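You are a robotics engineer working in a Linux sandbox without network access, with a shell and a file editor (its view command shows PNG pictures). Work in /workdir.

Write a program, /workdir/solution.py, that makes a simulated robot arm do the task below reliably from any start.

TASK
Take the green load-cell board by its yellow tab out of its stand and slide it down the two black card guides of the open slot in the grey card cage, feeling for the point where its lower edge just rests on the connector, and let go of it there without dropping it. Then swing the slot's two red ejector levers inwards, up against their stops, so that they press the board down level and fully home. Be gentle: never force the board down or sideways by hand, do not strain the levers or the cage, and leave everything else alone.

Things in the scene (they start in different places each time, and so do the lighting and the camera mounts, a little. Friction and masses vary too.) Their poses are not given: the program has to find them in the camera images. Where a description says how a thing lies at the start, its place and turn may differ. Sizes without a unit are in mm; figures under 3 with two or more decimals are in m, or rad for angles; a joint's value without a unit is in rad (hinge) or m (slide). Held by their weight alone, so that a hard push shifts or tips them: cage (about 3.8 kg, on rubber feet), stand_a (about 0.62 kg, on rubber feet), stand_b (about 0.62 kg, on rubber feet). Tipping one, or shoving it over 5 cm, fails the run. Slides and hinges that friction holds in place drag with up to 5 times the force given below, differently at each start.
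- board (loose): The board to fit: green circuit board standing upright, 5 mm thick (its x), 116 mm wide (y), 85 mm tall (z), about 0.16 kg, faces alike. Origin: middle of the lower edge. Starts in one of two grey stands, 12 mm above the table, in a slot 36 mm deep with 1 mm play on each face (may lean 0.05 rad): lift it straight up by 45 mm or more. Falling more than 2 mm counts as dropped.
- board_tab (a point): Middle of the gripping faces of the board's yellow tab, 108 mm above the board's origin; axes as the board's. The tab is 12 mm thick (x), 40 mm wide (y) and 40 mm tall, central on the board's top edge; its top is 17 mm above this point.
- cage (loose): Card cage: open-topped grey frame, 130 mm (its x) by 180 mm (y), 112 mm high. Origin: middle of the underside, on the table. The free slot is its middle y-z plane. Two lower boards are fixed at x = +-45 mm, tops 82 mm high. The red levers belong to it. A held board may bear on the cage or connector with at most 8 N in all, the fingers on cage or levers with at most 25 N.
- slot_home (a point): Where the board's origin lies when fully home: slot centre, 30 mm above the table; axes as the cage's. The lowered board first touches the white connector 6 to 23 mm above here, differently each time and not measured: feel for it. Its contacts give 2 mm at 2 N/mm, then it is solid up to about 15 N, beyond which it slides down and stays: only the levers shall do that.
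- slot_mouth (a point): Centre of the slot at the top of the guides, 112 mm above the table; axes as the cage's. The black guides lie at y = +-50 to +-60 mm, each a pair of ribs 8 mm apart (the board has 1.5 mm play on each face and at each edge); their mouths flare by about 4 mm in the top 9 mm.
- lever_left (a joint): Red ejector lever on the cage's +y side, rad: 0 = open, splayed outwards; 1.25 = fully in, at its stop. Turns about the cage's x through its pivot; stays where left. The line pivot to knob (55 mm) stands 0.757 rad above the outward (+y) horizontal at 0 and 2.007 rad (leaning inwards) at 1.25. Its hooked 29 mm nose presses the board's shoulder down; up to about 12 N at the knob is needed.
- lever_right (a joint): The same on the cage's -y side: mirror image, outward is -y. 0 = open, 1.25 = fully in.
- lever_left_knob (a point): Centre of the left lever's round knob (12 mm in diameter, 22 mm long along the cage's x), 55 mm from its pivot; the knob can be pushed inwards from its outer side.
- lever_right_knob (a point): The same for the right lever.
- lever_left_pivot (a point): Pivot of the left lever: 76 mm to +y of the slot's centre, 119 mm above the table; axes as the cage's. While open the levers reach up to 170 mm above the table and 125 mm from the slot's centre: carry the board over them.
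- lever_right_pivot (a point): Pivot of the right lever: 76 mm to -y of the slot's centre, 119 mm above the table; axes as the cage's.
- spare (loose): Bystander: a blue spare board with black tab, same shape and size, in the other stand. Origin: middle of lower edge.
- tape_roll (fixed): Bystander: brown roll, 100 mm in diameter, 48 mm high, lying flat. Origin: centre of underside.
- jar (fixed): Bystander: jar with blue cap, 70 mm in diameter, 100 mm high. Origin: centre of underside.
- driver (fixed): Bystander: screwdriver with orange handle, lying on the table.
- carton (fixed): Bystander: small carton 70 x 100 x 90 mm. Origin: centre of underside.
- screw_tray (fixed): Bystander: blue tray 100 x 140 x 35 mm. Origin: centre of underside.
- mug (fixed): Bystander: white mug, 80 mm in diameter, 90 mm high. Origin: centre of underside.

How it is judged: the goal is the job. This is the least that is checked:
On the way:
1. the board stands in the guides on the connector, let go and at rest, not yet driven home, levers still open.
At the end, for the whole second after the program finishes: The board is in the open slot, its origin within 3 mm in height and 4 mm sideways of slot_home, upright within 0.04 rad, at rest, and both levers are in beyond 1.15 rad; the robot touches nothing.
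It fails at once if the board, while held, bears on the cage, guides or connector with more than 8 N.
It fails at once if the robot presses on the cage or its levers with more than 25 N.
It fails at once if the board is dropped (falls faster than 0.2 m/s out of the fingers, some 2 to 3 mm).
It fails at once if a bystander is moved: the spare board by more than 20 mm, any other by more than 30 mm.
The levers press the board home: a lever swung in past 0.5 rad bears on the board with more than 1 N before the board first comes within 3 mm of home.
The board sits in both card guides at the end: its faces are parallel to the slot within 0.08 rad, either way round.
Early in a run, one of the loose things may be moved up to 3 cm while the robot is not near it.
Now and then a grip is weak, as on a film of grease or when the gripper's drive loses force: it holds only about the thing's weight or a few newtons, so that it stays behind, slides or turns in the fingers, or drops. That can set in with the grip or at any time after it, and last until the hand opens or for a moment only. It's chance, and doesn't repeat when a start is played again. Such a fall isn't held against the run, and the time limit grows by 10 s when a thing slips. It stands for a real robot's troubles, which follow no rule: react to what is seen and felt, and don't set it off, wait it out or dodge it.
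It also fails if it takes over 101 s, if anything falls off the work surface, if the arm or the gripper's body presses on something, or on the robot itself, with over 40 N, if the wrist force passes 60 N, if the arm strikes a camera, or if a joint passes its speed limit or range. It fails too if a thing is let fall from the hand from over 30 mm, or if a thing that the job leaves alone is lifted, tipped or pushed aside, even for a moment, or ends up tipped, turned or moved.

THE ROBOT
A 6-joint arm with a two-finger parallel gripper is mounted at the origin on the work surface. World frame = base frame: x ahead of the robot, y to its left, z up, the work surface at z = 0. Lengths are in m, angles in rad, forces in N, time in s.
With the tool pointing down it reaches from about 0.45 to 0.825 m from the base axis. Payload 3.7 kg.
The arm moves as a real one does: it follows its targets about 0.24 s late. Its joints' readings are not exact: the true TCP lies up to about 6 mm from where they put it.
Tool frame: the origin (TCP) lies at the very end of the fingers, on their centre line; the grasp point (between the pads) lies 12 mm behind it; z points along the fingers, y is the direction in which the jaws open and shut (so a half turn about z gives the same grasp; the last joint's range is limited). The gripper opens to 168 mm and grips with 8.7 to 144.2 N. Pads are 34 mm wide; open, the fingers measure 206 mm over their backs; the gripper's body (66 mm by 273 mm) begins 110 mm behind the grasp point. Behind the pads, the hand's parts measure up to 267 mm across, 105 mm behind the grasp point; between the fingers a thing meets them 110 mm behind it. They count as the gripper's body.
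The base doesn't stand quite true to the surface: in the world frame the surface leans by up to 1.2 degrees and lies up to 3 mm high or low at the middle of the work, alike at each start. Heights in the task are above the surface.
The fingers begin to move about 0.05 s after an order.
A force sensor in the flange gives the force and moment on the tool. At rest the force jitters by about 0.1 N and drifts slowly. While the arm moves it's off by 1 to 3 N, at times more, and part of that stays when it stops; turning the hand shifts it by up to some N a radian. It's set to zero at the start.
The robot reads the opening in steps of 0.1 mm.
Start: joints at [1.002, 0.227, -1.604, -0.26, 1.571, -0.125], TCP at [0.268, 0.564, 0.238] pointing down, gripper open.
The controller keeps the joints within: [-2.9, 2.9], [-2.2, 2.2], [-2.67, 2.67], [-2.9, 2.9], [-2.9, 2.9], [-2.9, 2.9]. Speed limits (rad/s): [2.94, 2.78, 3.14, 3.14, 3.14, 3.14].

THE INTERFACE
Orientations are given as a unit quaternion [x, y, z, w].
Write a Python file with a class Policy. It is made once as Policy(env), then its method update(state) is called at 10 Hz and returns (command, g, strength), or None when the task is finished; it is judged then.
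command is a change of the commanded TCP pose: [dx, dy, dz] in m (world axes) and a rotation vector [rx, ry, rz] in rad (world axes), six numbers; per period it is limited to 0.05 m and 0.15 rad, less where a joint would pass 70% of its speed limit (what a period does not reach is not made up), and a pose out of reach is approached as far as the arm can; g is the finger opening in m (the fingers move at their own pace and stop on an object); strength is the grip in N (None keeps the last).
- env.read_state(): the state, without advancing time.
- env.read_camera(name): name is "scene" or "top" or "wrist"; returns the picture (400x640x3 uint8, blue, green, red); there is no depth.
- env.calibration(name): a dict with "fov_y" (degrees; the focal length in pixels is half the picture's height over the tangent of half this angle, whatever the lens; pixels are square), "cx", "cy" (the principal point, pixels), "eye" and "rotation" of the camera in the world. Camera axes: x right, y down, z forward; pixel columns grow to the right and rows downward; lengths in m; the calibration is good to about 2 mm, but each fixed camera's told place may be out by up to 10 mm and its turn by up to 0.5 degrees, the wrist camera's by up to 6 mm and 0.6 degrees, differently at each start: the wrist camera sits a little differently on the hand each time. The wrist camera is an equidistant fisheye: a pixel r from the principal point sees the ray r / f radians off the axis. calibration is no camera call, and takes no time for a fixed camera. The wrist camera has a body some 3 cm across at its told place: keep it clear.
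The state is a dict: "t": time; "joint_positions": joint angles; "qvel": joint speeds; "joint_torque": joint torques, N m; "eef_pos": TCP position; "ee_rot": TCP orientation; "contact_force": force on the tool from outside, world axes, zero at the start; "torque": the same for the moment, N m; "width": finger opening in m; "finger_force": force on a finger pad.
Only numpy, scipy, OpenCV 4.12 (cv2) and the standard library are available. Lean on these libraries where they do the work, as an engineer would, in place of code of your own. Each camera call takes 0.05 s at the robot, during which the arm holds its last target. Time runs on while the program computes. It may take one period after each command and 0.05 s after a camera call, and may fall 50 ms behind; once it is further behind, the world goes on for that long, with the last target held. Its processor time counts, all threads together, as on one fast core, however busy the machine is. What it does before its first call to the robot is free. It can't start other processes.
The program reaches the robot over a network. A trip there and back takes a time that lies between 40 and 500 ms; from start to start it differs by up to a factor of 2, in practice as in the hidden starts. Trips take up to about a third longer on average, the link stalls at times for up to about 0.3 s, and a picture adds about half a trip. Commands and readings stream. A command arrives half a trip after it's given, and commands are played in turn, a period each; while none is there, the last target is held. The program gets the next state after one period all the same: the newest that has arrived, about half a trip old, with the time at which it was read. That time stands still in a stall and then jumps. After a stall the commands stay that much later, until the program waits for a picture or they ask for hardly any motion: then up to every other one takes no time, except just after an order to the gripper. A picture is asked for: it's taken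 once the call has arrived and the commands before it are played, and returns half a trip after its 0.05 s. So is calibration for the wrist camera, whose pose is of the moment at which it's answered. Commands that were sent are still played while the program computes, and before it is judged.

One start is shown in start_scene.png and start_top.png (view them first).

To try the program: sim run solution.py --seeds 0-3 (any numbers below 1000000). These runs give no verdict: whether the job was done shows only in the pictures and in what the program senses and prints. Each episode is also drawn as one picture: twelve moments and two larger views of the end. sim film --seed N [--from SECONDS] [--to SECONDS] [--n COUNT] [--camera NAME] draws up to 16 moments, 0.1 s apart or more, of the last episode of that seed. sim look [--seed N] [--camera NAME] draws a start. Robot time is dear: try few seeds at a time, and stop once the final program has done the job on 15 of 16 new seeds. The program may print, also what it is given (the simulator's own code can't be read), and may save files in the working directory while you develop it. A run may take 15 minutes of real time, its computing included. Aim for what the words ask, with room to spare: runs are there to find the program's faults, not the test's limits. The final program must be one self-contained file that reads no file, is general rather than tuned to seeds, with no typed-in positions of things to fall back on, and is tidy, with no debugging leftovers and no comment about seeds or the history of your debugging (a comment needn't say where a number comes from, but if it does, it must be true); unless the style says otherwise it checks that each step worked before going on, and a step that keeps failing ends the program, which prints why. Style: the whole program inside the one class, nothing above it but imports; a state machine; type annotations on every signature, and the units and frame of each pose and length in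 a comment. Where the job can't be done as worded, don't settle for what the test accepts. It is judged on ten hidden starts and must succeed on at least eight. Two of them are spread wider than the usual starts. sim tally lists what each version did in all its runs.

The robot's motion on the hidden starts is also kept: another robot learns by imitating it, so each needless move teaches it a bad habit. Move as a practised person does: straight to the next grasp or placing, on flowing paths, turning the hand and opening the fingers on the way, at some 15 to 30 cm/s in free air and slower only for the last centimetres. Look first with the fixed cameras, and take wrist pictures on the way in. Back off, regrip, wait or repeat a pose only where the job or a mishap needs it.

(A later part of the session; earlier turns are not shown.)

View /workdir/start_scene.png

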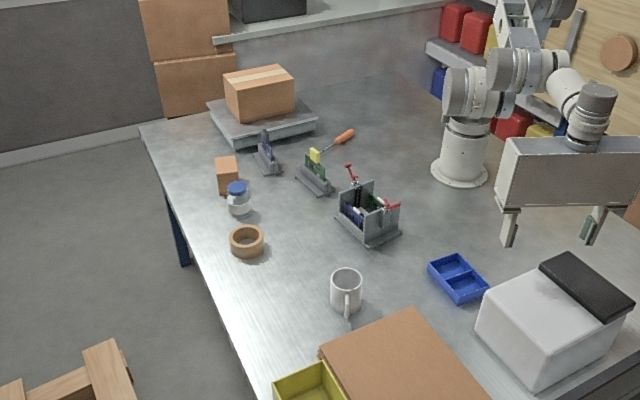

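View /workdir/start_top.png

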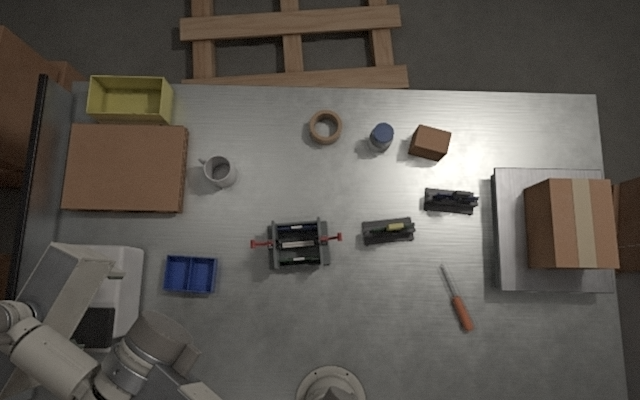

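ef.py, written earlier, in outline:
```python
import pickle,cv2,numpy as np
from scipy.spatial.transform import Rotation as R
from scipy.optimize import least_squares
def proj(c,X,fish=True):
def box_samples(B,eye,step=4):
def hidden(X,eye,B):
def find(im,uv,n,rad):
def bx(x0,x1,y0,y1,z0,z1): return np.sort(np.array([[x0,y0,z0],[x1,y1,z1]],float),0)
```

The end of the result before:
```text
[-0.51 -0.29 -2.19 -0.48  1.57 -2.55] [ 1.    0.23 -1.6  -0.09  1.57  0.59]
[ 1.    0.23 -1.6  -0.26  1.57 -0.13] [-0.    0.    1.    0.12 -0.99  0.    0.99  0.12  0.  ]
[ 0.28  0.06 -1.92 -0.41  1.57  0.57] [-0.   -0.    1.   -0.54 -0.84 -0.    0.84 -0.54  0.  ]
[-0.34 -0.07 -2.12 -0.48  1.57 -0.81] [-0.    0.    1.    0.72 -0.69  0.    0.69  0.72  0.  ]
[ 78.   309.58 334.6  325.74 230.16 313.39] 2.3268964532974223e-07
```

```bash
cd /workdir; cat >> ef.py <<'E'
def lin(im): return ((im/160.)**2.2*160/2.2).astype(np.float32)
def twists(st):
    q=st['joint_positions'];ey=lambda t:R.from_rotvec([0,t,0]);o=[(np.zeros(3),np.array([0,0,1.]))]
    r=R.from_rotvec([0,0,q[0]]);p=r.apply([0,78,309.58]);y=r.apply([0,1,0]);o.append((p,y))
    r=r*ey(q[1]);p=p+r.apply([0,0,334.6]);o.append((p,-y));r=r*ey(-q[2]);p=p+r.apply([0,0,325.74]);o.append((p,y))
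    r=r*ey(q[3]);p=p+r.apply([0,0,230.16]);o.append((p,r.apply([0,0,1])));o.append((p,R.from_quat(st['ee_rot']).apply([0,0,1])))
    return np.array([np.r_[np.cross(a,st['eef_pos']*1e3-p),a] for p,a in o]).T
E
cat >> cal1.py <<'E'
pickle.dump([(W[v]['st'],W[v]['c'],(lambda B,s:B[s[:,0].astype(int),0]+s[:,1:4]*(B[:,1]-B[:,0])[s[:,0].astype(int)])(cage(dict(zip(K,x))),M[j][0]),*M[j][1:]) for j,v in enumerate(V)],open('d/mc.pk','wb'));pickle.dump((Rc,Tc),open('d/pc.pk','wb'))
E
cat >> cal2.py <<'E'
pickle.dump([(W[v]['st'],W[v]['c'],pts(dict(zip(K,x)),M[j][0]),*M[j][1:]) for j,v in enumerate(V)],open('d/ms.pk','wb'));pickle.dump((Rc,Tc),open('d/ps.pk','wb'))
E
python3 cal1.py 2.2 >/dev/null; python3 cal2.py >/dev/null
cat > cal3.py <<'E'
from ef import *
ld=lambda n:pickle.load(open('d/'+n+'.pk','rb'))
D=[(0,m) for m in ld('mc')]+[(1,m) for m in ld('ms')];P0=[ld('pc'),ld('ps')]
J=[twists(m[0]) for _,m in D]
for sj,sv in ((1e-3,1e-3),(4,1e-3),(4,.5)):
  def res(x,show=0):
    o=[x[:3]/4,x[3:6]/7,x[6:12]/sj,x[24:]/sv]
    for k,(b,(st,c,X,q,n,w)) in enumerate(D):
        d=x[12+6*b:][:6];Xw=(R.from_rotvec(d[3:]/1e3)*P0[b][0]).apply(X)+P0[b][1]+d[:3]
        t=J[k]@x[6:12]/1e3+x[24+6*k:][:6]*[1,1,1,.002,.002,.002];r=R.from_rotvec(t[3:])*R.from_quat(st['ee_rot'])
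        Xc=(R.from_rotvec(x[3:6]/1e3)*MR).inv().apply(r.inv().apply(Xw-st['eef_pos']*1e3-t[:3])-MT*1e3-x[:3])
        o.append(((proj(c,Xc)-q)*n).sum(1)*w/.5)
    if show: print(np.array([np.median(abs(a))*.5 for a in o[4:]]))
    return np.concatenate(o)
  r=least_squares(res,np.zeros(24+6*len(D)),loss='soft_l1',max_nfev=30,x_scale='jac');x=r.x;res(x,1)
  print('mount',x[:6],'joints',x[6:12],'sd',np.sqrt(np.diag(np.linalg.inv(r.jac.T@r.jac)))[:12])
  for b in (0,1): d=x[12+6*b:][:6];print(P0[b][1]+d[:3],(R.from_rotvec(d[3:]/1e3)*P0[b][0]).apply([0,0,1e3]))
print(x[24:].reshape(-1,6))
E
python3 cal3.py
```

```text
[0.11 0.12 0.14 0.16 0.12 0.15 0.23 0.26 0.26 0.39 0.4  0.29 0.33 0.25]
mount [ 2.71 -1.43  0.88 -5.58  5.06  2.13] joints [ 0. -0.  0. -0.  0.  0.] sd [0.19 0.13 4.14 0.31 0.52 0.16 0.   0.   0.   0.   0.   0.  ]
[492.83 204.83   2.07] [ 10.65   4.37 999.93]
[ 490.98 -102.42    2.55] [  8.74  24.72 999.66]
[0.14 0.14 0.15 0.22 0.24 0.13 0.17 0.19 0.23 0.29 0.32 0.32 0.28 0.24]
mount [  3.15  -3.61  -1.71 -10.05   3.92  -3.27] joints [ 0.16  4.8   7.64  3.85  8.23 -1.19] sd [0.23 0.38 4.51 0.42 0.55 3.78 4.   2.14 1.25 1.06 0.49 3.77]
[493.5  209.56   5.3 ] [  9.15  -2.47 999.96]
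[493.86 -98.69   4.3 ] [  5.75  13.95 999.89]
[0.12 0.1  0.11 0.18 0.11 0.09 0.17 0.12 0.14 0.22 0.23 0.22 0.22 0.17]
mount [  2.81  -5.7   -0.8  -14.04   4.75  -5.28] joints [ 0.17 16.07  8.5  -0.1  10.74 -1.77] sd [0.54 0.62 4.12 0.96 1.18 4.43 4.   5.23 3.77 3.6  1.57 4.16]
[492.14 210.99   1.02] [ 12.6   -3.03 999.92]
[493.06 -97.22  -3.23] [ 10.35   3.91 999.94]
[[ 0.21 -0.02  0.84  0.03  0.23 -0.31]
 [ 0.12  0.51 -0.14  0.07  0.06 -0.14]
 [ 0.32 -0.65 -0.28  0.08  0.18  0.02]
 [-1.05 -0.33 -0.46 -0.   -0.12 -0.36]
 [-1.2   0.15  0.72  0.23 -0.19  0.13]
 [ 0.39  0.04 -0.53 -0.08  0.21  0.32]
 [ 0.03  0.16  0.27 -0.37 -0.26  0.09]
 [ 0.04  1.64 -0.74 -0.22 -0.38 -0.19]
 [ 0.54  2.04 -0.02 -0.27  0.07  0.07]
 [-1.42 -0.2   2.15  2.43 -0.15 -0.06]
 [-0.61  0.51  1.59  0.11 -0.17  0.1 ]
 [ 1.44 -0.73 -0.    0.32  3.49  0.  ]
 [-0.37 -0.62 -0.56  0.15 -0.63  0.29]
 [ 0.33 -0.45 -0.17 -0.61  1.31  0.05]]
```

```bash
cd /workdir; cat > cal4.py <<'E'
from ef import *
P,L=pickle.load(open('d/s0.pkl','rb'))
W=[p for p in P if p['n']=='wrist']
V=[0,1,3,5,7,8,9,10,11,12]
S0=dict(a=15.5,e=0,t=8,zt=0.,ztop=-66,af=16,o0=16.5,o1=19,af1=16,a1=15.5,t1=8,e1=0)
K=list(S0)
def segs(S,w):
    o=[]
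    for s in(1,-1):
        y=lambda d:s*(w/2+d)
        o+=[[(S['a'],y(S['e']),-3),(S['a1'],y(S['e1']),-60)],[(S['a'],y(S['t']),-3),(S['a1'],y(S['t1']),-60)],[(S['a'],y(1.5),0),(S['a'],y(6.5),0)],
            [(S['af'],y(9.5),0),(S['af'],y(15),0)],[(S['af'],y(S['o0']),-3),(S['af1'],y(S['o1']),-85)],[(S['a1'],y(1.5),S['ztop']),(S['a1'],y(6.5),S['ztop'])]]
    return np.array(o,float)
x=np.r_[[S0[k] for k in K],2.8,-1.4,0,0,0,0].astype(float);x0=x.copy();x0[-6:]=0
N=[14,14,4,4,18,4]*2;I=np.repeat(range(12),N);T=np.concatenate([np.linspace(0,1,n) for n in N])[:,None]
def pj(x,v,dt=0):
    G=segs(dict(zip(K,x)),W[v]['st']['width']*1e3);X=G[I,0]+(T+dt)*(G[I,1]-G[I,0])
    return proj(W[v]['c'],(R.from_rotvec(x[-3:]/1e3)*MR).inv().apply(X-MT*1e3-x[-6:-3]))
for rad in (5,4,3,3,2,2,1.5):
    M=[];vis=[]
    for v in V:
        uv=pj(x,v);d=pj(x,v,.01)-uv;n=np.stack([-d[:,1],d[:,0]],1)/np.linalg.norm(d,axis=1)[:,None]
        o,g=find(lin(W[v]['im']),uv,n,rad);M.append((uv+o[:,None]*n,n,np.minimum(g/12,1)))
        if rad==1.5:
          for u in (uv[:len(uv)//2],uv[len(uv)//2:]):
            c0=(u.mean(0)-[45,40]).astype(int);im=cv2.resize(W[v]['im'][c0[1]:c0[1]+90,c0[0]:c0[0]+90],None,fx=5,fy=5,interpolation=cv2.INTER_CUBIC)
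            for p,oo in zip(uv,o): cv2.circle(im,tuple((((p-c0)+.5)*5-.5).round().astype(int)),1,(0,255,0) if abs(oo)<.4 else (255,0,255),-1)
            vis.append(im)
    def res(x): return np.concatenate([(x-x0)/np.r_[[2]*len(K),3,3,3,6,6,6]]+[((pj(x,v)-q)*n).sum(1)*w/.3 for v,(q,n,w) in zip(V,M)])
    r=least_squares(res,x,loss='cauchy' if rad<3 else 'soft_l1');x=r.x;print(rad,np.median(abs(r.fun))*.3)
print({k:round(float(v),2) for k,v in zip(K,x)},x[-6:])
cv2.imwrite('d/v0.png',np.vstack([np.hstack(vis[0:4]),np.hstack(vis[6:8]+vis[12:14]),np.hstack(vis[14:16]+vis[18:20])]))
E
python3 cal4.py
```

View /workdir/d/v0.png

```text
5 0.2809071676186179
4 0.26489151226518415
3 0.2341251350341833
3 0.22705543377833995
2 0.19388957814502267
2 0.1910342588523555
1.5 0.17189634551186386
{'a': 15.42, 'e': -0.28, 't': 8.59, 'zt': -0.0, 'ztop': -59.89, 'af': 16.4, 'o0': 17.0, 'o1': 20.65, 'af1': 15.13, 'a1': 15.3, 't1': 9.0, 'e1': -0.39} [  2.09  -4.38   6.49 -17.74   1.38   0.4 ]
```

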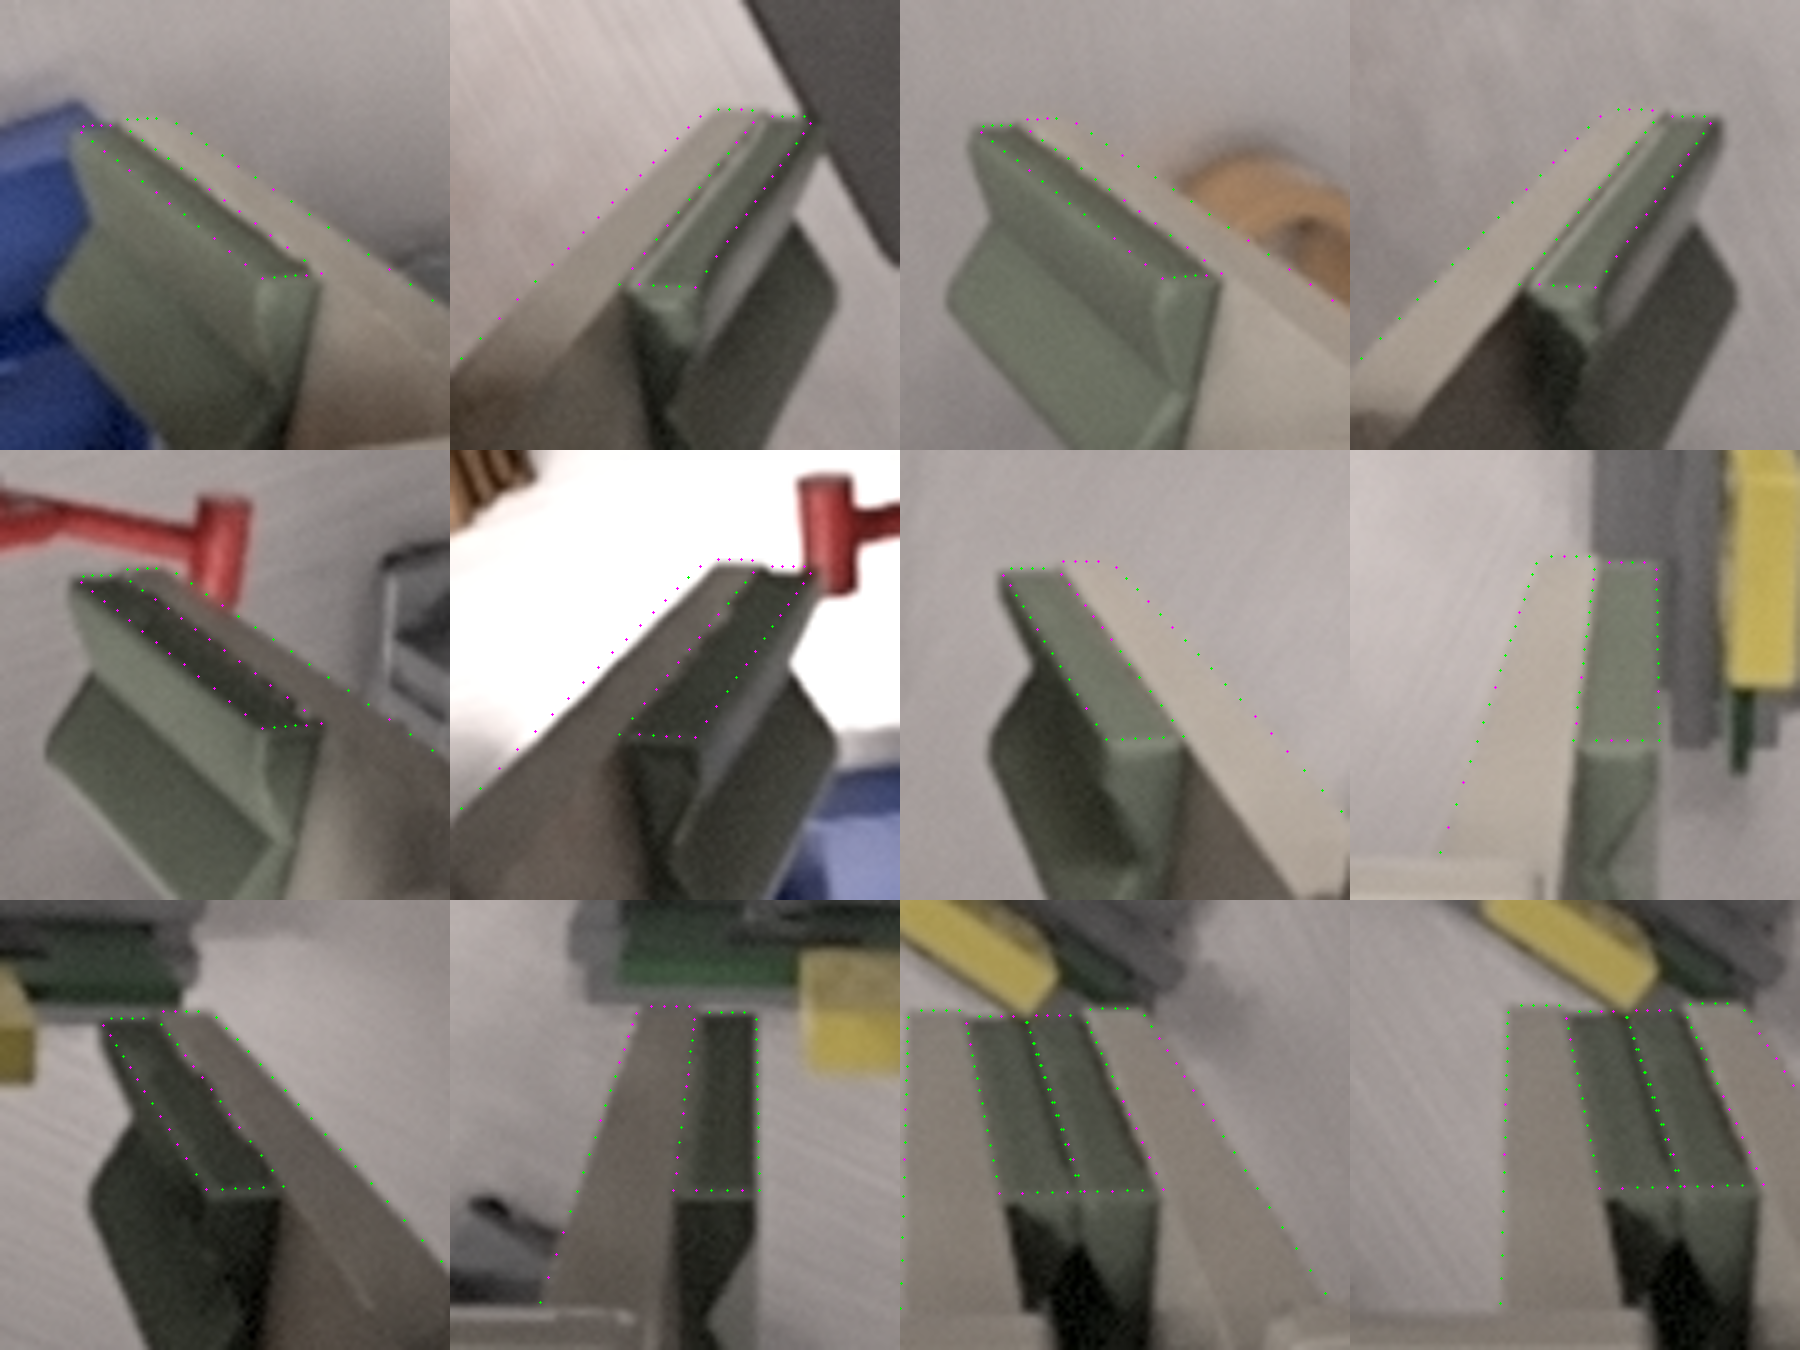

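```bash
cd /workdir; mkdir -p d/lk; time (for s in $(seq 1 24); do f=$(sim look --seed $s --camera wrist | awk '{print $2}'); mv $f d/lk/w$s.png; done)
cat > cal5.py <<'E'
from ef import *
P,L=pickle.load(open('d/s0.pkl','rb'))
W=[p for p in P if p['n']=='wrist'];c=W[0]['c']
D=[(0,lin(W[v]['im']),W[v]['st']['width']*1e3) for v in [0,3,8,9,11,12]]+[(s,lin(cv2.imread(f'd/lk/w{s}.png')),168.) for s in range(1,25)]
S0=dict(a=15.5,e=0,t=8.5,zt=0.,ztop=-60,af=16.4,o0=17,o1=20.5,af1=15,a1=15.5,t1=9,e1=0)
K=list(S0);nk=len(K)
def segs(S,w):
    o=[]
    for s in(1,-1):
        y=lambda d:s*(w/2+d);z=S['zt']
        o+=[[(S['a'],y(S['e']),z-3),(S['a1'],y(S['e1']),-55)],[(S['a'],y(S['t']),z-3),(S['a1'],y(S['t1']),-55)],[(S['a'],y(1.5),z),(S['a'],y(6.5),z)],
            [(S['af'],y(9.5),z),(S['af'],y(15),z)],[(S['af'],y(S['o0']),z-3),(S['af1'],y(S['o1']),-80)],[(S['a1'],y(1.5),S['ztop']),(S['a1'],y(6.5),S['ztop'])]]
    return np.array(o,float)
x=np.r_[[S0[k] for k in K],np.zeros(150)].astype(float);x0=x.copy()
N=[14,14,4,4,18,4]*2;I=np.repeat(range(12),N);T=np.concatenate([np.linspace(0,1,n) for n in N])[:,None]
def pj(x,m,w,dt=0):
    G=segs(dict(zip(K,x)),w);X=G[I,0]+(T+dt)*(G[I,1]-G[I,0])
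    return proj(c,(R.from_rotvec(m[3:]/1e3)*MR).inv().apply(X-MT*1e3-m[:3]))
def nrm(x,m,w): uv=pj(x,m,w);d=pj(x,m,w,.01)-uv;return uv,np.stack([-d[:,1],d[:,0]],1)/np.linalg.norm(d,axis=1)[:,None]
x[nk:nk+6]=[2,-4,6,-17,1,0]
rng=np.random.default_rng(0);cand=rng.uniform(-1,1,(6000,6))*[7,7,8,12,12,12];UV=np.array([pj(x,m,168.) for m in cand]).astype(np.float32);n=nrm(x,np.zeros(6),168.)[1]
for s,im,w in D[6:]:
    b=cv2.GaussianBlur(im**(1/2.2),(0,0),1);gx,gy=[cv2.remap(cv2.Sobel(b,-1,*k),UV,None,1) for k in((1,0),(0,1))]
    x[nk+6*s:][:6]=cand[np.minimum(np.linalg.norm(gx*n[:,:1]+gy*n[:,1:],axis=2),4).sum(1).argmax()]
for rad in (3,3,2,2,1.5):
    M=[]
    for s,im,w in D:
        uv,n=nrm(x,x[nk+6*s:][:6],w);o,g=find(im,uv,n,rad);M.append((uv+o[:,None]*n,n,np.minimum(g/12,1)))
    def res(x): return np.concatenate([(x-x0)/np.r_[[6]*nk,[3,3,3,6,6,6]*25]]+[((pj(x,x[nk+6*s:][:6],wd)-q)*n).sum(1)*w/.4 for (s,_,wd),(q,n,w) in zip(D,M)])
    r=least_squares(res,x,loss='soft_l1',max_nfev=8);x=r.x;print(rad,np.median(abs(r.fun))*.4)
print({k:round(float(v),2) for k,v in zip(K,x)});m=x[nk:].reshape(-1,6);print(m,m.mean(0),m.std(0))
E
time python3 cal5.py
```

```text
3 0.24565289935611415
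3 0.1933780449792034
2 0.17484770926317117
2 0.17617334391913908
1.5 0.16610027394319138
{'a': 14.57, 'e': -0.21, 't': 9.27, 'zt': -3.24, 'ztop': -65.83, 'af': 15.53, 'o0': 17.25, 'o1': 20.38, 'af1': 15.03, 'a1': 15.07, 't1': 8.91, 'e1': -0.72}
[[  1.27  -3.66   1.07 -13.09   4.05   0.54]
 [  1.16   4.3   -0.17  -1.29   2.54   4.78]
 [  3.02  -1.23  -1.48   2.2    0.68  -5.56]
 [ -2.01  -0.61   2.07  -1.73   3.4    0.32]
 [ -2.31   0.72  -6.08  -2.17   3.31   9.95]
 [ -5.42  -1.78  -2.71  -3.86  -0.42  -2.58]
 [ -0.96  -1.36   2.53  -1.53   3.85   6.6 ]
 [ -0.64   1.87   1.46   3.99  -0.33   4.76]
 [ -0.06   1.61  -0.11   2.29   3.01  -5.42]
 [ -0.79  -1.89   1.53  -2.29  -3.76   2.09]
 [  2.58   3.71  -2.72  -4.    -0.95   5.09]
 [  4.27  -0.71  -1.41   6.98  -3.11   0.85]
 [ -2.81  -0.74   3.41  -4.03  -0.11  -3.74]
 [ -0.16  -2.47   2.42   3.72  -6.19  -0.95]
 [  2.07  -2.24   0.1   -5.15  -2.13  -2.22]
 [ -3.5    3.51   2.94  -6.86  11.53  -4.2 ]
 [  0.7   -0.72   1.51  -3.2    8.61  -5.  ]
 [ -2.8    5.63  -3.73   0.81  -4.84  16.59]
 [  2.54   0.02   2.1    0.86   3.38   2.78]
 [  1.61   2.35   0.36  -0.02  -8.86  -7.63]
 [ -1.75  -1.12   1.91  -3.5    4.14  -0.34]
 [  2.39   6.28  -6.64  17.53 -10.88  -0.18]
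 [  1.6   -0.44  -2.35   3.16  -5.09   4.74]
 [ -0.21  -1.55   4.07  -0.95   4.45  -5.89]
 [ -0.52  10.6  -10.57   4.72  -9.48   4.52]] [-0.03  0.8  -0.42 -0.3  -0.13  0.8 ] [2.29 3.25 3.44 5.51 5.4  5.48]

real	0m55.246s
user	0m0.857s
sys	0m0.224s

real	0m21.787s
user	0m39.650s
sys	0m0.590s
```

```bash
cd /workdir; cat > vision_part.py <<'E'
from types import SimpleNamespace
from typing import Any, Generator, Optional, Sequence

import cv2
import numpy as np
from scipy.optimize import least_squares
from scipy.spatial.transform import Rotation


class Policy:
    """Fits the green board into the card cage and closes both ejector levers.

    A state machine: each state is a generator that yields one TCP command per
    period and returns the name of the next state.

    Lengths are in m, angles in rad, forces in N and times in s, except in the
    shape models, which are written in mm. A pose is a 4x4 matrix, in the world
    frame unless its comment names another. The cage, stand and board frames
    have x across the board, y along it and z up; of the two senses of y, the
    one that points to the wrist camera's side of the hand is used.
    """

    PERIOD = 0.1  # s
    TABLE_NORMAL = np.array([0.010, 0.0, 1.0])  # world; lean of the surface
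    TABLE_POINT = np.array([0.55, 0.0, 0.002])  # m, world; on the surface

    # ------------------------------------------------------------------ poses

    @staticmethod
    def pose(position: Sequence[float], turn: Sequence[float] = (0, 0, 0)) -> np.ndarray:
        """Pose from a position (m) and a rotation vector (rad) in the same frame."""
        pose = np.eye(4)
        pose[:3, :3] = Rotation.from_rotvec(turn).as_matrix()
        pose[:3, 3] = position
        return pose

    @staticmethod
    def apply(pose: np.ndarray, points: np.ndarray) -> np.ndarray:
        """Points (m) taken from the pose's own frame to its parent frame."""
        return points @ pose[:3, :3].T + pose[:3, 3]

    @staticmethod
    def turn_of(pose: np.ndarray) -> np.ndarray:
        """Rotation vector (rad) of a pose, in its parent frame."""
        return Rotation.from_matrix(pose[:3, :3]).as_rotvec()

    def quat_pose(self, position: np.ndarray, quat: np.ndarray) -> np.ndarray:
        """Pose from a position (m) and an xyzw quaternion in the same frame."""
        return self.pose(position, Rotation.from_quat(quat).as_rotvec())

    def on_table(self, point: np.ndarray, along: np.ndarray) -> np.ndarray:
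        """World pose standing on the surface under `point` (m), y towards `along`."""
        up = self.TABLE_NORMAL / np.linalg.norm(self.TABLE_NORMAL)
        across = np.cross(along, up)
        across /= np.linalg.norm(across)
        pose = np.eye(4)
        pose[:3, :3] = np.column_stack([across, np.cross(up, across), up])
        pose[:3, 3] = point - up * (up @ (point - self.TABLE_POINT))
        return pose

    # ----------------------------------------------------------- shape models

    @staticmethod
    def line(start: Sequence[float], end: Sequence[float], step: float = 2.5) -> np.ndarray:
        """Points (m) about `step` mm apart between two ends (mm, model frame)."""
        start, end = np.array(start, float), np.array(end, float)
        count = max(2, int(np.linalg.norm(end - start) / step))
        share = (np.arange(count)[:, None] + 0.5) / count
        return (start + share * (end - start)) / 1000

    def edge(self, start: Sequence[float], end: Sequence[float],
             faces: Sequence[Sequence[float]] = ((1, 0, 0), (-1, 0, 0)),
             crease: bool = False) -> np.ndarray:
        """Rows of point (m), direction, two face normals and crease flag.

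        The ends are in mm, model frame. An edge is looked for where it is an
        outline; a crease also where both of its faces are seen.
        """
        start, end = np.array(start, float), np.array(end, float)
        along = (end - start) / np.linalg.norm(end - start)
        points = self.line(start + along, end - along)
        rest = np.r_[along, np.ravel(faces), crease]
        return np.hstack([points, np.tile(rest, (len(points), 1))])

    def box_edges(self, box: np.ndarray, crease: bool = False) -> np.ndarray:
        """Edge rows of a box given by its low and high corner (mm, model frame)."""
        rows = []
        for axis in range(3):
            others = [(axis + 1) % 3, (axis + 2) % 3]
            for sides in np.ndindex(2, 2):
                ends = box.copy()
                ends[:, others] = box[sides, others]
                faces = np.eye(3)[others] * (2 * np.array(sides)[:, None] - 1)
                rows.append(self.edge(ends[0], ends[1], faces, crease))
        return np.vstack(rows)

    @staticmethod
    def box(x: Sequence[float], y: Sequence[float], z: Sequence[float]) -> np.ndarray:
        """Low and high corner from the extents along each axis (mm, model frame)."""
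        return np.sort(np.array([x, y, z], float).T, axis=0)

    @staticmethod
    def model(edges: np.ndarray, solids: list, marks: list, centre: Sequence[float],
              give: Optional[np.ndarray] = None) -> SimpleNamespace:
        """Bundles edge rows, view-blocking boxes (mm) and (colour, points) marks.

        The model is turned about `centre` (mm) when fitted. `give` is how far
        each edge point moves (m per m) with the shape's one unknown length.
        """
        return SimpleNamespace(
            edges=edges, solids=np.reshape(solids, (-1, 2, 3)) / 1000, marks=marks,
            centre=np.array(centre) / 1000,
            give=np.zeros((len(edges), 3)) if give is None else give)

    def knob_edges(self, y: float, z: float) -> np.ndarray:
        """Edge rows of a lever's knob centred at y, z (mm, cage frame)."""
        rows = []
        for angle in np.arange(16) * np.pi / 8:
            at = (y + 6 * np.cos(angle), z + 6 * np.sin(angle))
            faces = [(0, np.cos(angle + d), np.sin(angle + d)) for d in (-np.pi / 16, np.pi / 16)]
            rows.append(self.edge((-11, *at), (11, *at), faces))
        return np.vstack(rows)

    def cage_model(self) -> SimpleNamespace:
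        """The cage with open levers; the connector's height is its unknown."""
        connector = self.box((-7, 7), (-46, 46), (12, 44))
        edges, solids = [], [connector]
        marks = [("white", self.line((0, -44, 44), (0, 44, 44), 8))]
        for side in (1, -1):
            wall = self.box((-64.5, 64.5), (60 * side, 67 * side), (10, 112))
            handle = self.box((42 * side, 48 * side), (-15, 15), (80, 82))
            rim = self.box_edges(wall, crease=True)
            edges += [rim[(rim[:, 2] > 0.1115) & (abs(rim[:, 0]) > 0.016)],
                      self.box_edges(handle), self.knob_edges(116 * side, 156.8)]
            solids += [wall, handle,
                       self.box((43 * side, 47 * side), (-58, 58), (12, 80)),
                       self.box((-13, 13), (50 * side, 60 * side), (12, 112))]
            marks += [("white", self.line((45 * side, -15, 82), (45 * side, 15, 82), 3)),
                      ("red", self.line((-11, 116 * side, 157), (11, 116 * side, 157), 3)),
                      ("red", self.line((0, 70 * side, 145), (0, 110 * side, 151), 8))]
        top = self.box_edges(connector)
        edges = np.vstack(edges + [top[top[:, 2] > 0.0435]])
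        give = np.outer(edges[:, 2] < 0.05, (0, 0, 1))
        return self.model(edges, solids, marks, (0, 0, 112), give)

    def board_model(self) -> SimpleNamespace:
        """The board with its tab, about the middle of its lower edge."""
        plate = self.box((-2.5, 2.5), (-58, 58), (0, 85))
        tab = self.box((-6, 6), (-20, 20), (85, 125))
        marks = [("yellow", self.line((x, -20, 125), (x, 20, 125), 4)) for x in (-4, 4)]
        marks += [("yellow", self.line((0, 20, 85), (0, 20, 125), 8)),
                  ("green", self.line((0, 30, 85), (0, 58, 85), 4)),
                  ("green", self.line((0, -30, 85), (0, -58, 85), 4))]
        edges = np.vstack([self.box_edges(plate), self.box_edges(tab)])
        return self.model(edges, [plate, tab], marks, (0, 0, 108))

    def stand_model(self) -> SimpleNamespace:
        """The stand with the board in it; the tab's lean is its unknown."""
        base = self.box((-35, 35), (-75, 75), (3, 12))
        jaws = self.box((-13.5, 13.5), (-75, 75), (12, 48))
        board = self.board_model()
        rise = np.array([0, 0, 0.012])  # m, stand frame; to the board's origin
        board.edges[:, :3] += rise
        board_edges = board.edges[board.edges[:, 2] > 0.055]
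        jaw_edges = self.box_edges(jaws)
        edges = np.vstack([self.box_edges(base), jaw_edges[jaw_edges[:, 2] > 0.047], board_edges])
        give = np.zeros((len(edges), 3))
        give[-len(board_edges):, 0] = (board_edges[:, 2] - 0.030) / 0.107
        solids = [base, jaws, *((board.solids + rise) * 1000)]
        marks = [(colour, points + rise) for colour, points in board.marks]
        return self.model(edges, solids, marks, (0, 0, 110), give)

    def hand_model(self, width: float) -> SimpleNamespace:
        """The fingers at an opening of `width` (m) and the gripper's body; tool frame."""
        edges, marks = [], []
        solids = [self.box((-36, 36), (-140, 140), (-200, -112))]
        for side in (1, -1):
            face = side * width * 500  # mm
            inner, seam, back = face - 0.3 * side, face + 9 * side, face + 17.3 * side
            edges += [self.edge((14.6, inner, -5), (15, inner, -57)),
                      self.edge((14.6, seam, -5), (15, seam, -57)),
                      self.edge((15.5, back, -5), (15, back + 3.1 * side, -80)),
                      self.edge((14.6, face, -3.2), (14.6, seam, -3.2)),
                      self.edge((15.5, seam, -3.2), (15.5, back, -3.2)),
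                      self.edge((15, face, -65.8), (15, seam, -65.8))]
            solids.append(self.box((-16, 17), (face + 0.3 * side, back + 3 * side), (-112, -1)))
            for depth in (2, 7):
                y = face + depth * side
                marks.append(("pad", self.line((15, y, -4), (15, y, -65), 4)))
            y = face + 12 * side
            marks.append(("not pad", self.line((15, y, -4), (15, y, -65), 4)))
        hand = self.model(np.vstack(edges), solids, marks, (15, 0, -30))
        hand.hides_itself = False
        return hand

    # ----------------------------------------------------------------- vision

    def make_view(self, picture: np.ndarray, lens: dict, camera: np.ndarray,
                  fisheye: bool) -> SimpleNamespace:
        """Prepares a picture taken from the world pose `camera` for fitting."""
        image = picture.astype(np.float32)
        tint = np.median(image[:300:8, ::8].reshape(-1, 3), axis=0)
        blue, green, red = cv2.split(image * (tint.mean() / tint))
        total = blue + green + red + 60
        ridges = cv2.morphologyEx(cv2.min(blue, red), cv2.MORPH_TOPHAT, np.ones((21, 21)))
        colours = {
            "red": (red - green - 2 * abs(green - blue)) / total / 0.12,
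            "yellow": (green - blue - 1.5 * abs(red - green)) / total / 0.06,
            "green": (green - cv2.max(red, blue)) / total / 0.06,
            "pad": (green - red) / total / 0.025,
            "white": ridges / 70}
        colours = {name: np.clip(level, 0, 1) for name, level in colours.items()}
        colours["not pad"] = 1 - colours["pad"]
        return SimpleNamespace(
            camera=camera, fisheye=fisheye, colours=colours, blockers=[], picture=picture,
            light=(image / 160) ** 2.2 * 73,  # edges lie true only in linear light
            focal=picture.shape[0] / 2 / np.tan(np.radians(lens["fov_y"]) / 2),
            middle=np.array([lens["cx"], lens["cy"]]))

    @staticmethod
    def pixels(view: SimpleNamespace, points: np.ndarray) -> np.ndarray:
        """Pixel coordinates of points (m, camera frame)."""
        if view.fisheye:
            radius = np.hypot(points[..., 0], points[..., 1]) + 1e-9
            scale = np.arctan2(radius, points[..., 2]) / radius
        else:
            scale = 1 / points[..., 2]
        return points[..., :2] * (view.focal * scale)[..., None] + view.middle

    def seen(self, view: SimpleNamespace, model: SimpleNamespace, pose: np.ndarray,
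             points: np.ndarray) -> np.ndarray:
        """Which points (m, model frame) of a model at `pose` the camera can see."""
        at = self.pixels(view, self.apply(np.linalg.inv(view.camera) @ pose, points))
        free = np.all((at > 4) & (at < np.array(view.light.shape[1::-1]) - 4), axis=1)
        own = [(model, pose)] if getattr(model, "hides_itself", True) else []
        for blocker, blocker_pose in own + view.blockers:
            inverse = np.linalg.inv(blocker_pose)
            start = self.apply(inverse @ pose, points)[:, None]  # m, blocker's frame
            ray = self.apply(inverse, view.camera[:3, 3]) - start + 1e-12
            margin = 0.0002 if blocker is model else -0.001  # m
            low = (blocker.solids[:, 0] + margin - start) / ray
            high = (blocker.solids[:, 1] - margin - start) / ray
            enter, leave = np.minimum(low, high).max(2), np.maximum(low, high).min(2)
            free &= ~np.any((enter < leave) & (leave > 0) & (enter < 1), axis=1)
        return free

    def outline(self, view: SimpleNamespace, model: SimpleNamespace, pose: np.ndarray,
                length: float) -> tuple[np.ndarray, np.ndarray, np.ndarray]:
        """Indices, pixels and image normals of the visible edge points."""
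        to_camera = np.linalg.inv(view.camera) @ pose
        edges = model.edges
        points = edges[:, :3] + length * model.give
        sight = np.linalg.inv(to_camera)[:3, 3] - points
        first, second = (np.sum(sight * edges[:, k:k + 3], axis=1) > 0 for k in (6, 9))
        index = np.flatnonzero((first != second) | (first & (edges[:, 12] > 0)))
        index = index[self.seen(view, model, pose, edges[index, :3])]
        at = self.pixels(view, self.apply(to_camera, points[index]))
        ahead = self.pixels(view, self.apply(to_camera, points[index] + edges[index, 3:6] / 1000))
        normal = (ahead - at)[:, ::-1] * (-1, 1)
        size = np.linalg.norm(normal, axis=1)
        keep = size > 0.15 * size.max(initial=0)
        return index[keep], at[keep], normal[keep] / size[keep, None]

    @staticmethod
    def find_edges(view: SimpleNamespace, at: np.ndarray, normal: np.ndarray,
                   reach: float) -> tuple[np.ndarray, np.ndarray]:
        """Offset (pixels) along each normal to the likeliest edge, and its weight."""
        steps = np.arange(-reach - 1, reach + 1.01, 0.5)
        grid = at[:, None] + steps[:, None] * normal[:, None]
        along = normal[:, None, ::-1] * (-1, 1)
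        profile = sum(cv2.remap(view.light, np.float32(grid + k * along), None, cv2.INTER_CUBIC)
                      for k in (-1, 0, 1)) / 3
        slope = np.linalg.norm(profile[:, 2:] - profile[:, :-2], axis=2)
        before, here, after = slope[:, :-2], slope[:, 1:-1], slope[:, 2:]
        steps = steps[2:-2]
        merit = here * (here >= after) * (here > before) * np.exp(-1.4 * (steps / reach) ** 2)
        best = (np.arange(len(at)), merit.argmax(1))
        bend = np.minimum(before[best] - 2 * here[best] + after[best], -1e-6)
        offset = steps[best[1]] + np.clip(0.25 * (before[best] - after[best]) / bend, -0.5, 0.5)
        return offset, np.clip((here[best] - 3) / 12, 0, 1) * (merit[best] > 0)

    def nudged(self, model: SimpleNamespace, pose: np.ndarray, change: np.ndarray) -> np.ndarray:
        """The pose shifted (m) and turned about the model's centre (rad), model axes."""
        step = self.pose(change[:3] + model.centre, change[3:6])
        step[:3, 3] -= step[:3, :3] @ model.centre
        return pose @ step

    def search(self, view: SimpleNamespace, model: SimpleNamespace, pose: np.ndarray,
               span: Sequence[float], step: float) -> np.ndarray:
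        """The pose within +-span (3 m, 3 rad; model axes) whose colours match best.

        `step` (m) is the pitch of the grid that is tried.
        """
        pitch = [step] * 3 + [step / 0.06] * 3
        axes = [np.arange(-round(s / p), round(s / p) + 1) * p for s, p in zip(span, pitch)]
        shifts, turns = (np.stack(np.meshgrid(*part), -1).reshape(-1, 3)
                         for part in (axes[:3], axes[3:]))
        to_camera = np.linalg.inv(view.camera) @ pose
        blur = step * view.focal / np.linalg.norm(self.apply(to_camera, model.centre))
        levels = {colour: cv2.GaussianBlur(view.colours[colour], (0, 0), max(0.7 * blur, 1))
                  for colour in {colour for colour, _ in model.marks}}
        score = np.zeros((len(turns), len(shifts)))
        moves = (shifts @ to_camera[:3, :3].T)[:, None]  # m, camera frame
        turned = [self.nudged(model, to_camera, np.r_[0, 0, 0, turn]) for turn in turns]
        for colour, points in model.marks:
            points = points[self.seen(view, model, pose, points)]
            for row, tried in zip(score, turned if len(points) else []):
                at = self.pixels(view, self.apply(tried, points) + moves)
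                row += cv2.remap(levels[colour], np.float32(at), None, cv2.INTER_LINEAR).sum(1)
        turn, shift = np.unravel_index(score.argmax(), score.shape)
        return self.nudged(model, pose, np.r_[shifts[shift], turns[turn]])

    def fit(self, view: SimpleNamespace, model: SimpleNamespace, pose: np.ndarray,
            doubt: Sequence[float], reaches: Sequence[float] = (4, 3, 2, 1.5)) -> SimpleNamespace:
        """Fits a model's edges to a view, starting from the world pose `pose`.

        `doubt` is how far that start may be off: 3 m and 3 rad in model axes,
        then the unknown length (m). The result holds the pose, that length and
        the share of edge points that lie on an edge of the picture.
        """
        doubt, change = np.array(doubt), np.zeros(7)
        to_camera = np.linalg.inv(view.camera) @ pose
        match = 0.0
        for reach in reaches:
            index, at, normal = self.outline(view, model, self.nudged(model, pose, change), change[6])
            if len(index) < 10:
                match = 0.0
                break
            offset, weight = self.find_edges(view, at, normal, reach)
            found = at + offset[:, None] * normal

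            def misfit(scaled: np.ndarray) -> np.ndarray:
                tried = scaled * doubt
                points = model.edges[index, :3] + tried[6] * model.give[index]
                there = self.pixels(view, self.apply(self.nudged(model, to_camera, tried), points))
                return np.sum((there - found) * normal, axis=1) * weight / (0.25 * reach)

            result = least_squares(lambda scaled: np.r_[misfit(scaled), scaled], change / doubt,
                                   loss="soft_l1" if reach > 2 else "cauchy", max_nfev=6)
            change = result.x * doubt
            match = np.mean((abs(misfit(result.x)) * 0.25 * reach < 0.6 * weight) & (weight > 0.1))
        return SimpleNamespace(pose=self.nudged(model, pose, change), length=change[6], match=match)

    def blobs(self, view: SimpleNamespace, colour: str, height: float) -> list[np.ndarray]:
        """Small patches of a colour within the arm's reach, largest first.

        Each is an array of world points (m), taken to lie at `height` (m).
        """
        count, labels, stats, _ = cv2.connectedComponentsWithStats(
            np.uint8(view.colours[colour] > 0.4))
        patches = []
        for label in np.argsort(-stats[:, cv2.CC_STAT_AREA]):
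            if label == 0 or not 8 <= stats[label, cv2.CC_STAT_AREA] <= 450:
                continue
            at = (np.argwhere(labels == label)[:, ::-1] - view.middle) / view.focal
            rays = np.c_[at, np.ones(len(at))] @ view.camera[:3, :3].T
            eye = view.camera[:3, 3]
            points = eye + rays * (height - eye[2]) / rays[:, 2:]
            middle = points.mean(0)
            if middle[0] > 0.15 and np.hypot(*middle[:2]) < 0.95:
                patches.append(points)
        return patches
E
cat > vt.py <<'E'
import pickle,cv2,numpy as np,time,sys
np.set_printoptions(precision=2,suppress=True,linewidth=200)
ns={};exec(open('vision_part.py').read(),ns);Pol=ns['Policy'];p=Pol()
def draw(p,v,items,size=(200,200),s=3,c=None):
    A=[p.outline(v,m,T,l) for m,T,l in items]
    c0=np.clip(((A[0][1].mean(0) if c is None else np.array(c))-np.array(size)/2).astype(int),0,np.array([640,400])-size)
    im=cv2.resize(v.picture[c0[1]:c0[1]+size[1],c0[0]:c0[0]+size[0]],None,fx=s,fy=s,interpolation=cv2.INTER_CUBIC)
    for i,at,n in A:
        if len(at)==0: continue
        o,w=p.find_edges(v,at,n,1.5)
        for q,oo,ww in zip(at,o,w): cv2.circle(im,tuple((((q-c0)+.5)*s-.5).round().astype(int)),1,(0,255,0) if abs(oo)<.6 and ww>.1 else (255,0,255),-1)
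    return im
def sheet(ims,n,f='d/v0.png'):
    ims=ims+[ims[0]*0]*(-len(ims)%n);cv2.imwrite(f,np.vstack([np.hstack(ims[i:i+n]) for i in range(0,len(ims),n)]))
if __name__=='__main__':
    d=pickle.load(open('d/g0.pkl','rb'));c=d['wrist_c'];H=p.quat_pose(d['state']['eef_pos'],d['state']['ee_rot']);M=np.linalg.inv(H)@p.quat_pose(c['eye'],c['rotation'])
    ims=[];o=[]
    for s in range(25):
        t=time.process_time()
        v=p.make_view(cv2.imread(f'd/lk/w{s}.png') if s else d['wrist'],c,M,True);m=p.hand_model(.168);t1=time.process_time()
        T=p.search(v,m,np.eye(4),(.009,.009,.006,0,0,.017),.001);t2=time.process_time()
        r=p.fit(v,m,T,(.002,.002,.003,.006,.006,.008,1e-3),(3,2,1.5))
        Mt=np.linalg.inv(r.pose)@M;o.append(np.r_[(Mt-M)[:3,3],p.turn_of(np.linalg.inv(r.pose))]*1e3)
        print(s,T[:3,3]*1e3,r.pose[:3,3]*1e3,o[-1],round(r.match,2),np.array([t1-t,t2-t1,time.process_time()-t2]))
        if s%3==0: ims.append(np.hstack([draw(p,v,[(m,r.pose,0)],(100,90),3,cc) for cc in((205,260),(495,260))]))
    print(np.mean(o,0),np.std(o,0));sheet(ims,3)
E
OMP_NUM_THREADS=1 OPENBLAS_NUM_THREADS=1 python3 vt.py
```

View /workdir/d/v0.png

```text
0 [-2.  2. -6.] [-2.52 -1.78 -6.14] [  3.03   1.39   6.39 -12.26  -0.13  25.02] 0.8 [0.02 0.09 0.03]
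1 [-3. -4. -5.] [-1.46 -2.94 -3.23] [ 0.51  2.24  2.91 -1.31  3.96 -4.74] 0.66 [0.03 0.08 0.03]
2 [-5.  1. -2.] [-3.06  1.72 -0.06] [  2.96  -2.47   0.09   0.82  -0.64 -10.36] 0.84 [0.02 0.08 0.03]
3 [ 0.  0. -5.] [ 1.4   0.22 -2.61] [-2.   -1.36  2.49 -4.84  2.64 -1.04] 0.77 [0.02 0.08 0.03]
4 [ 1.  3. -2.] [ 2.44  2.23 -1.6 ] [-3.36 -4.07  1.45 -4.79  3.17 -9.42] 0.62 [0.02 0.08 0.03]
5 [ 3.    1.75 -1.  ] [ 2.8  -0.68 -0.26] [ -0.94  -1.92   1.23  -2.34 -10.89 -24.55] 0.5 [0.03 0.13 0.05]
6 [ 1.    4.75 -6.  ] [ 0.34  1.82 -3.36] [-1.33 -2.48  3.03 -4.63  4.99  4.06] 0.63 [0.02 0.08 0.03]
7 [-1.   -1.75 -4.  ] [ 0.83 -0.35 -1.77] [-1.34  1.93  1.43  6.26  2.54  2.39] 0.77 [0.02 0.08 0.03]
8 [-3.   -3.75 -5.  ] [-0.19  2.63  6.93] [ -1.04  -6.86  -6.92  -3.62   0.95 -39.49] 0.57 [0.02 0.08 0.02]
9 [ 0.  2. -5.] [ 1.52  0.34 -4.09] [ 0.03 -0.61  4.74 -6.1  -5.97 12.12] 0.79 [0.02 0.08 0.03]
10 [-4.   -5.75  0.  ] [-2.32 -4.12  2.94] [ 2.37  3.97 -2.9  -2.77  0.15  5.22] 0.68 [0.02 0.08 0.02]
11 [-5.  2. -1.] [-3.61  2.28  1.71] [ 4.18 -0.48 -1.66  7.55 -2.45  1.36] 0.67 [0.02 0.08 0.03]
12 [ 1. -1. -6.] [  3.28   1.63 -10.34] [ -3.88  -5.13  10.5   -7.92   0.3  -22.08] 0.76 [0.02 0.09 0.03]
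13 [-1.    2.25 -6.  ] [ 1.42  2.48 -3.35] [ 0.09 -2.14  3.91  0.36 -6.63  3.11] 0.75 [0.02 0.08 0.02]
14 [-3.  3. -6.] [-2.54  5.58 -3.51] [  1.76  -9.7    3.73  -9.78   0.65 -22.49] 0.37 [0.02 0.08 0.03]
15 [-3.   -3.75 -6.  ] [-3.05 -2.71 -0.19] [ 2.12  4.55 -0.33 -2.91  6.41 27.82] 0.64 [0.02 0.09 0.03]
16 [-6.   -1.75  6.  ] [-2.26 -0.09 -3.06] [  2.39  -6.15   3.8  -23.56  -2.   -12.67] 0.57 [0.02 0.09 0.03]
17 [ 4. -1. -6.] [ 4.04 -1.   -2.3 ] [-5.13  0.68  1.92  0.62  4.48 -5.56] 0.65 [0.02 0.09 0.03]
18 [-4.    1.75 -6.  ] [-2.74  1.97 -6.06] [ 2.21 -2.28  5.87  1.87  1.64 -7.97] 0.61 [0.02 0.09 0.02]
19 [-2. -4. -2.] [ 0.24 -2.84  0.08] [ 1.53  2.12  0.69  0.29 -8.82 -9.  ] 0.65 [0.02 0.08 0.03]
20 [-2.    0.25 -6.  ] [-1.38 -1.78 -4.87] [  0.79   2.01   4.62 -11.83   5.51  31.62] 0.38 [0.02 0.09 0.03]
21 [ 2.  0. -5.] [ 3.52  3.54 -8.35] [ -4.38  -4.6    8.14   2.77   1.71 -19.91] 0.77 [0.02 0.09 0.03]
22 [-3.    1.25  2.  ] [-0.47  2.39 -0.59] [-0.24 -4.96  0.59 -8.2   2.27 -8.89] 0.73 [0.02 0.09 0.03]
23 [-3.  2. -6.] [-3.24  4.52  1.37] [  2.87  -7.54  -1.15 -11.42   1.03  -5.38] 0.33 [0.02 0.09 0.03]
24 [ 4.   -5.75 -1.  ] [ 6.   -6.64 -1.02] [-4.81  8.98  1.32  3.64 -4.29 18.96] 0.6 [0.02 0.09 0.03]
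[-0.06 -1.4   2.24 -3.76  0.02 -2.88] [ 2.65  4.2   3.53  6.66  4.35 16.7 ]
```

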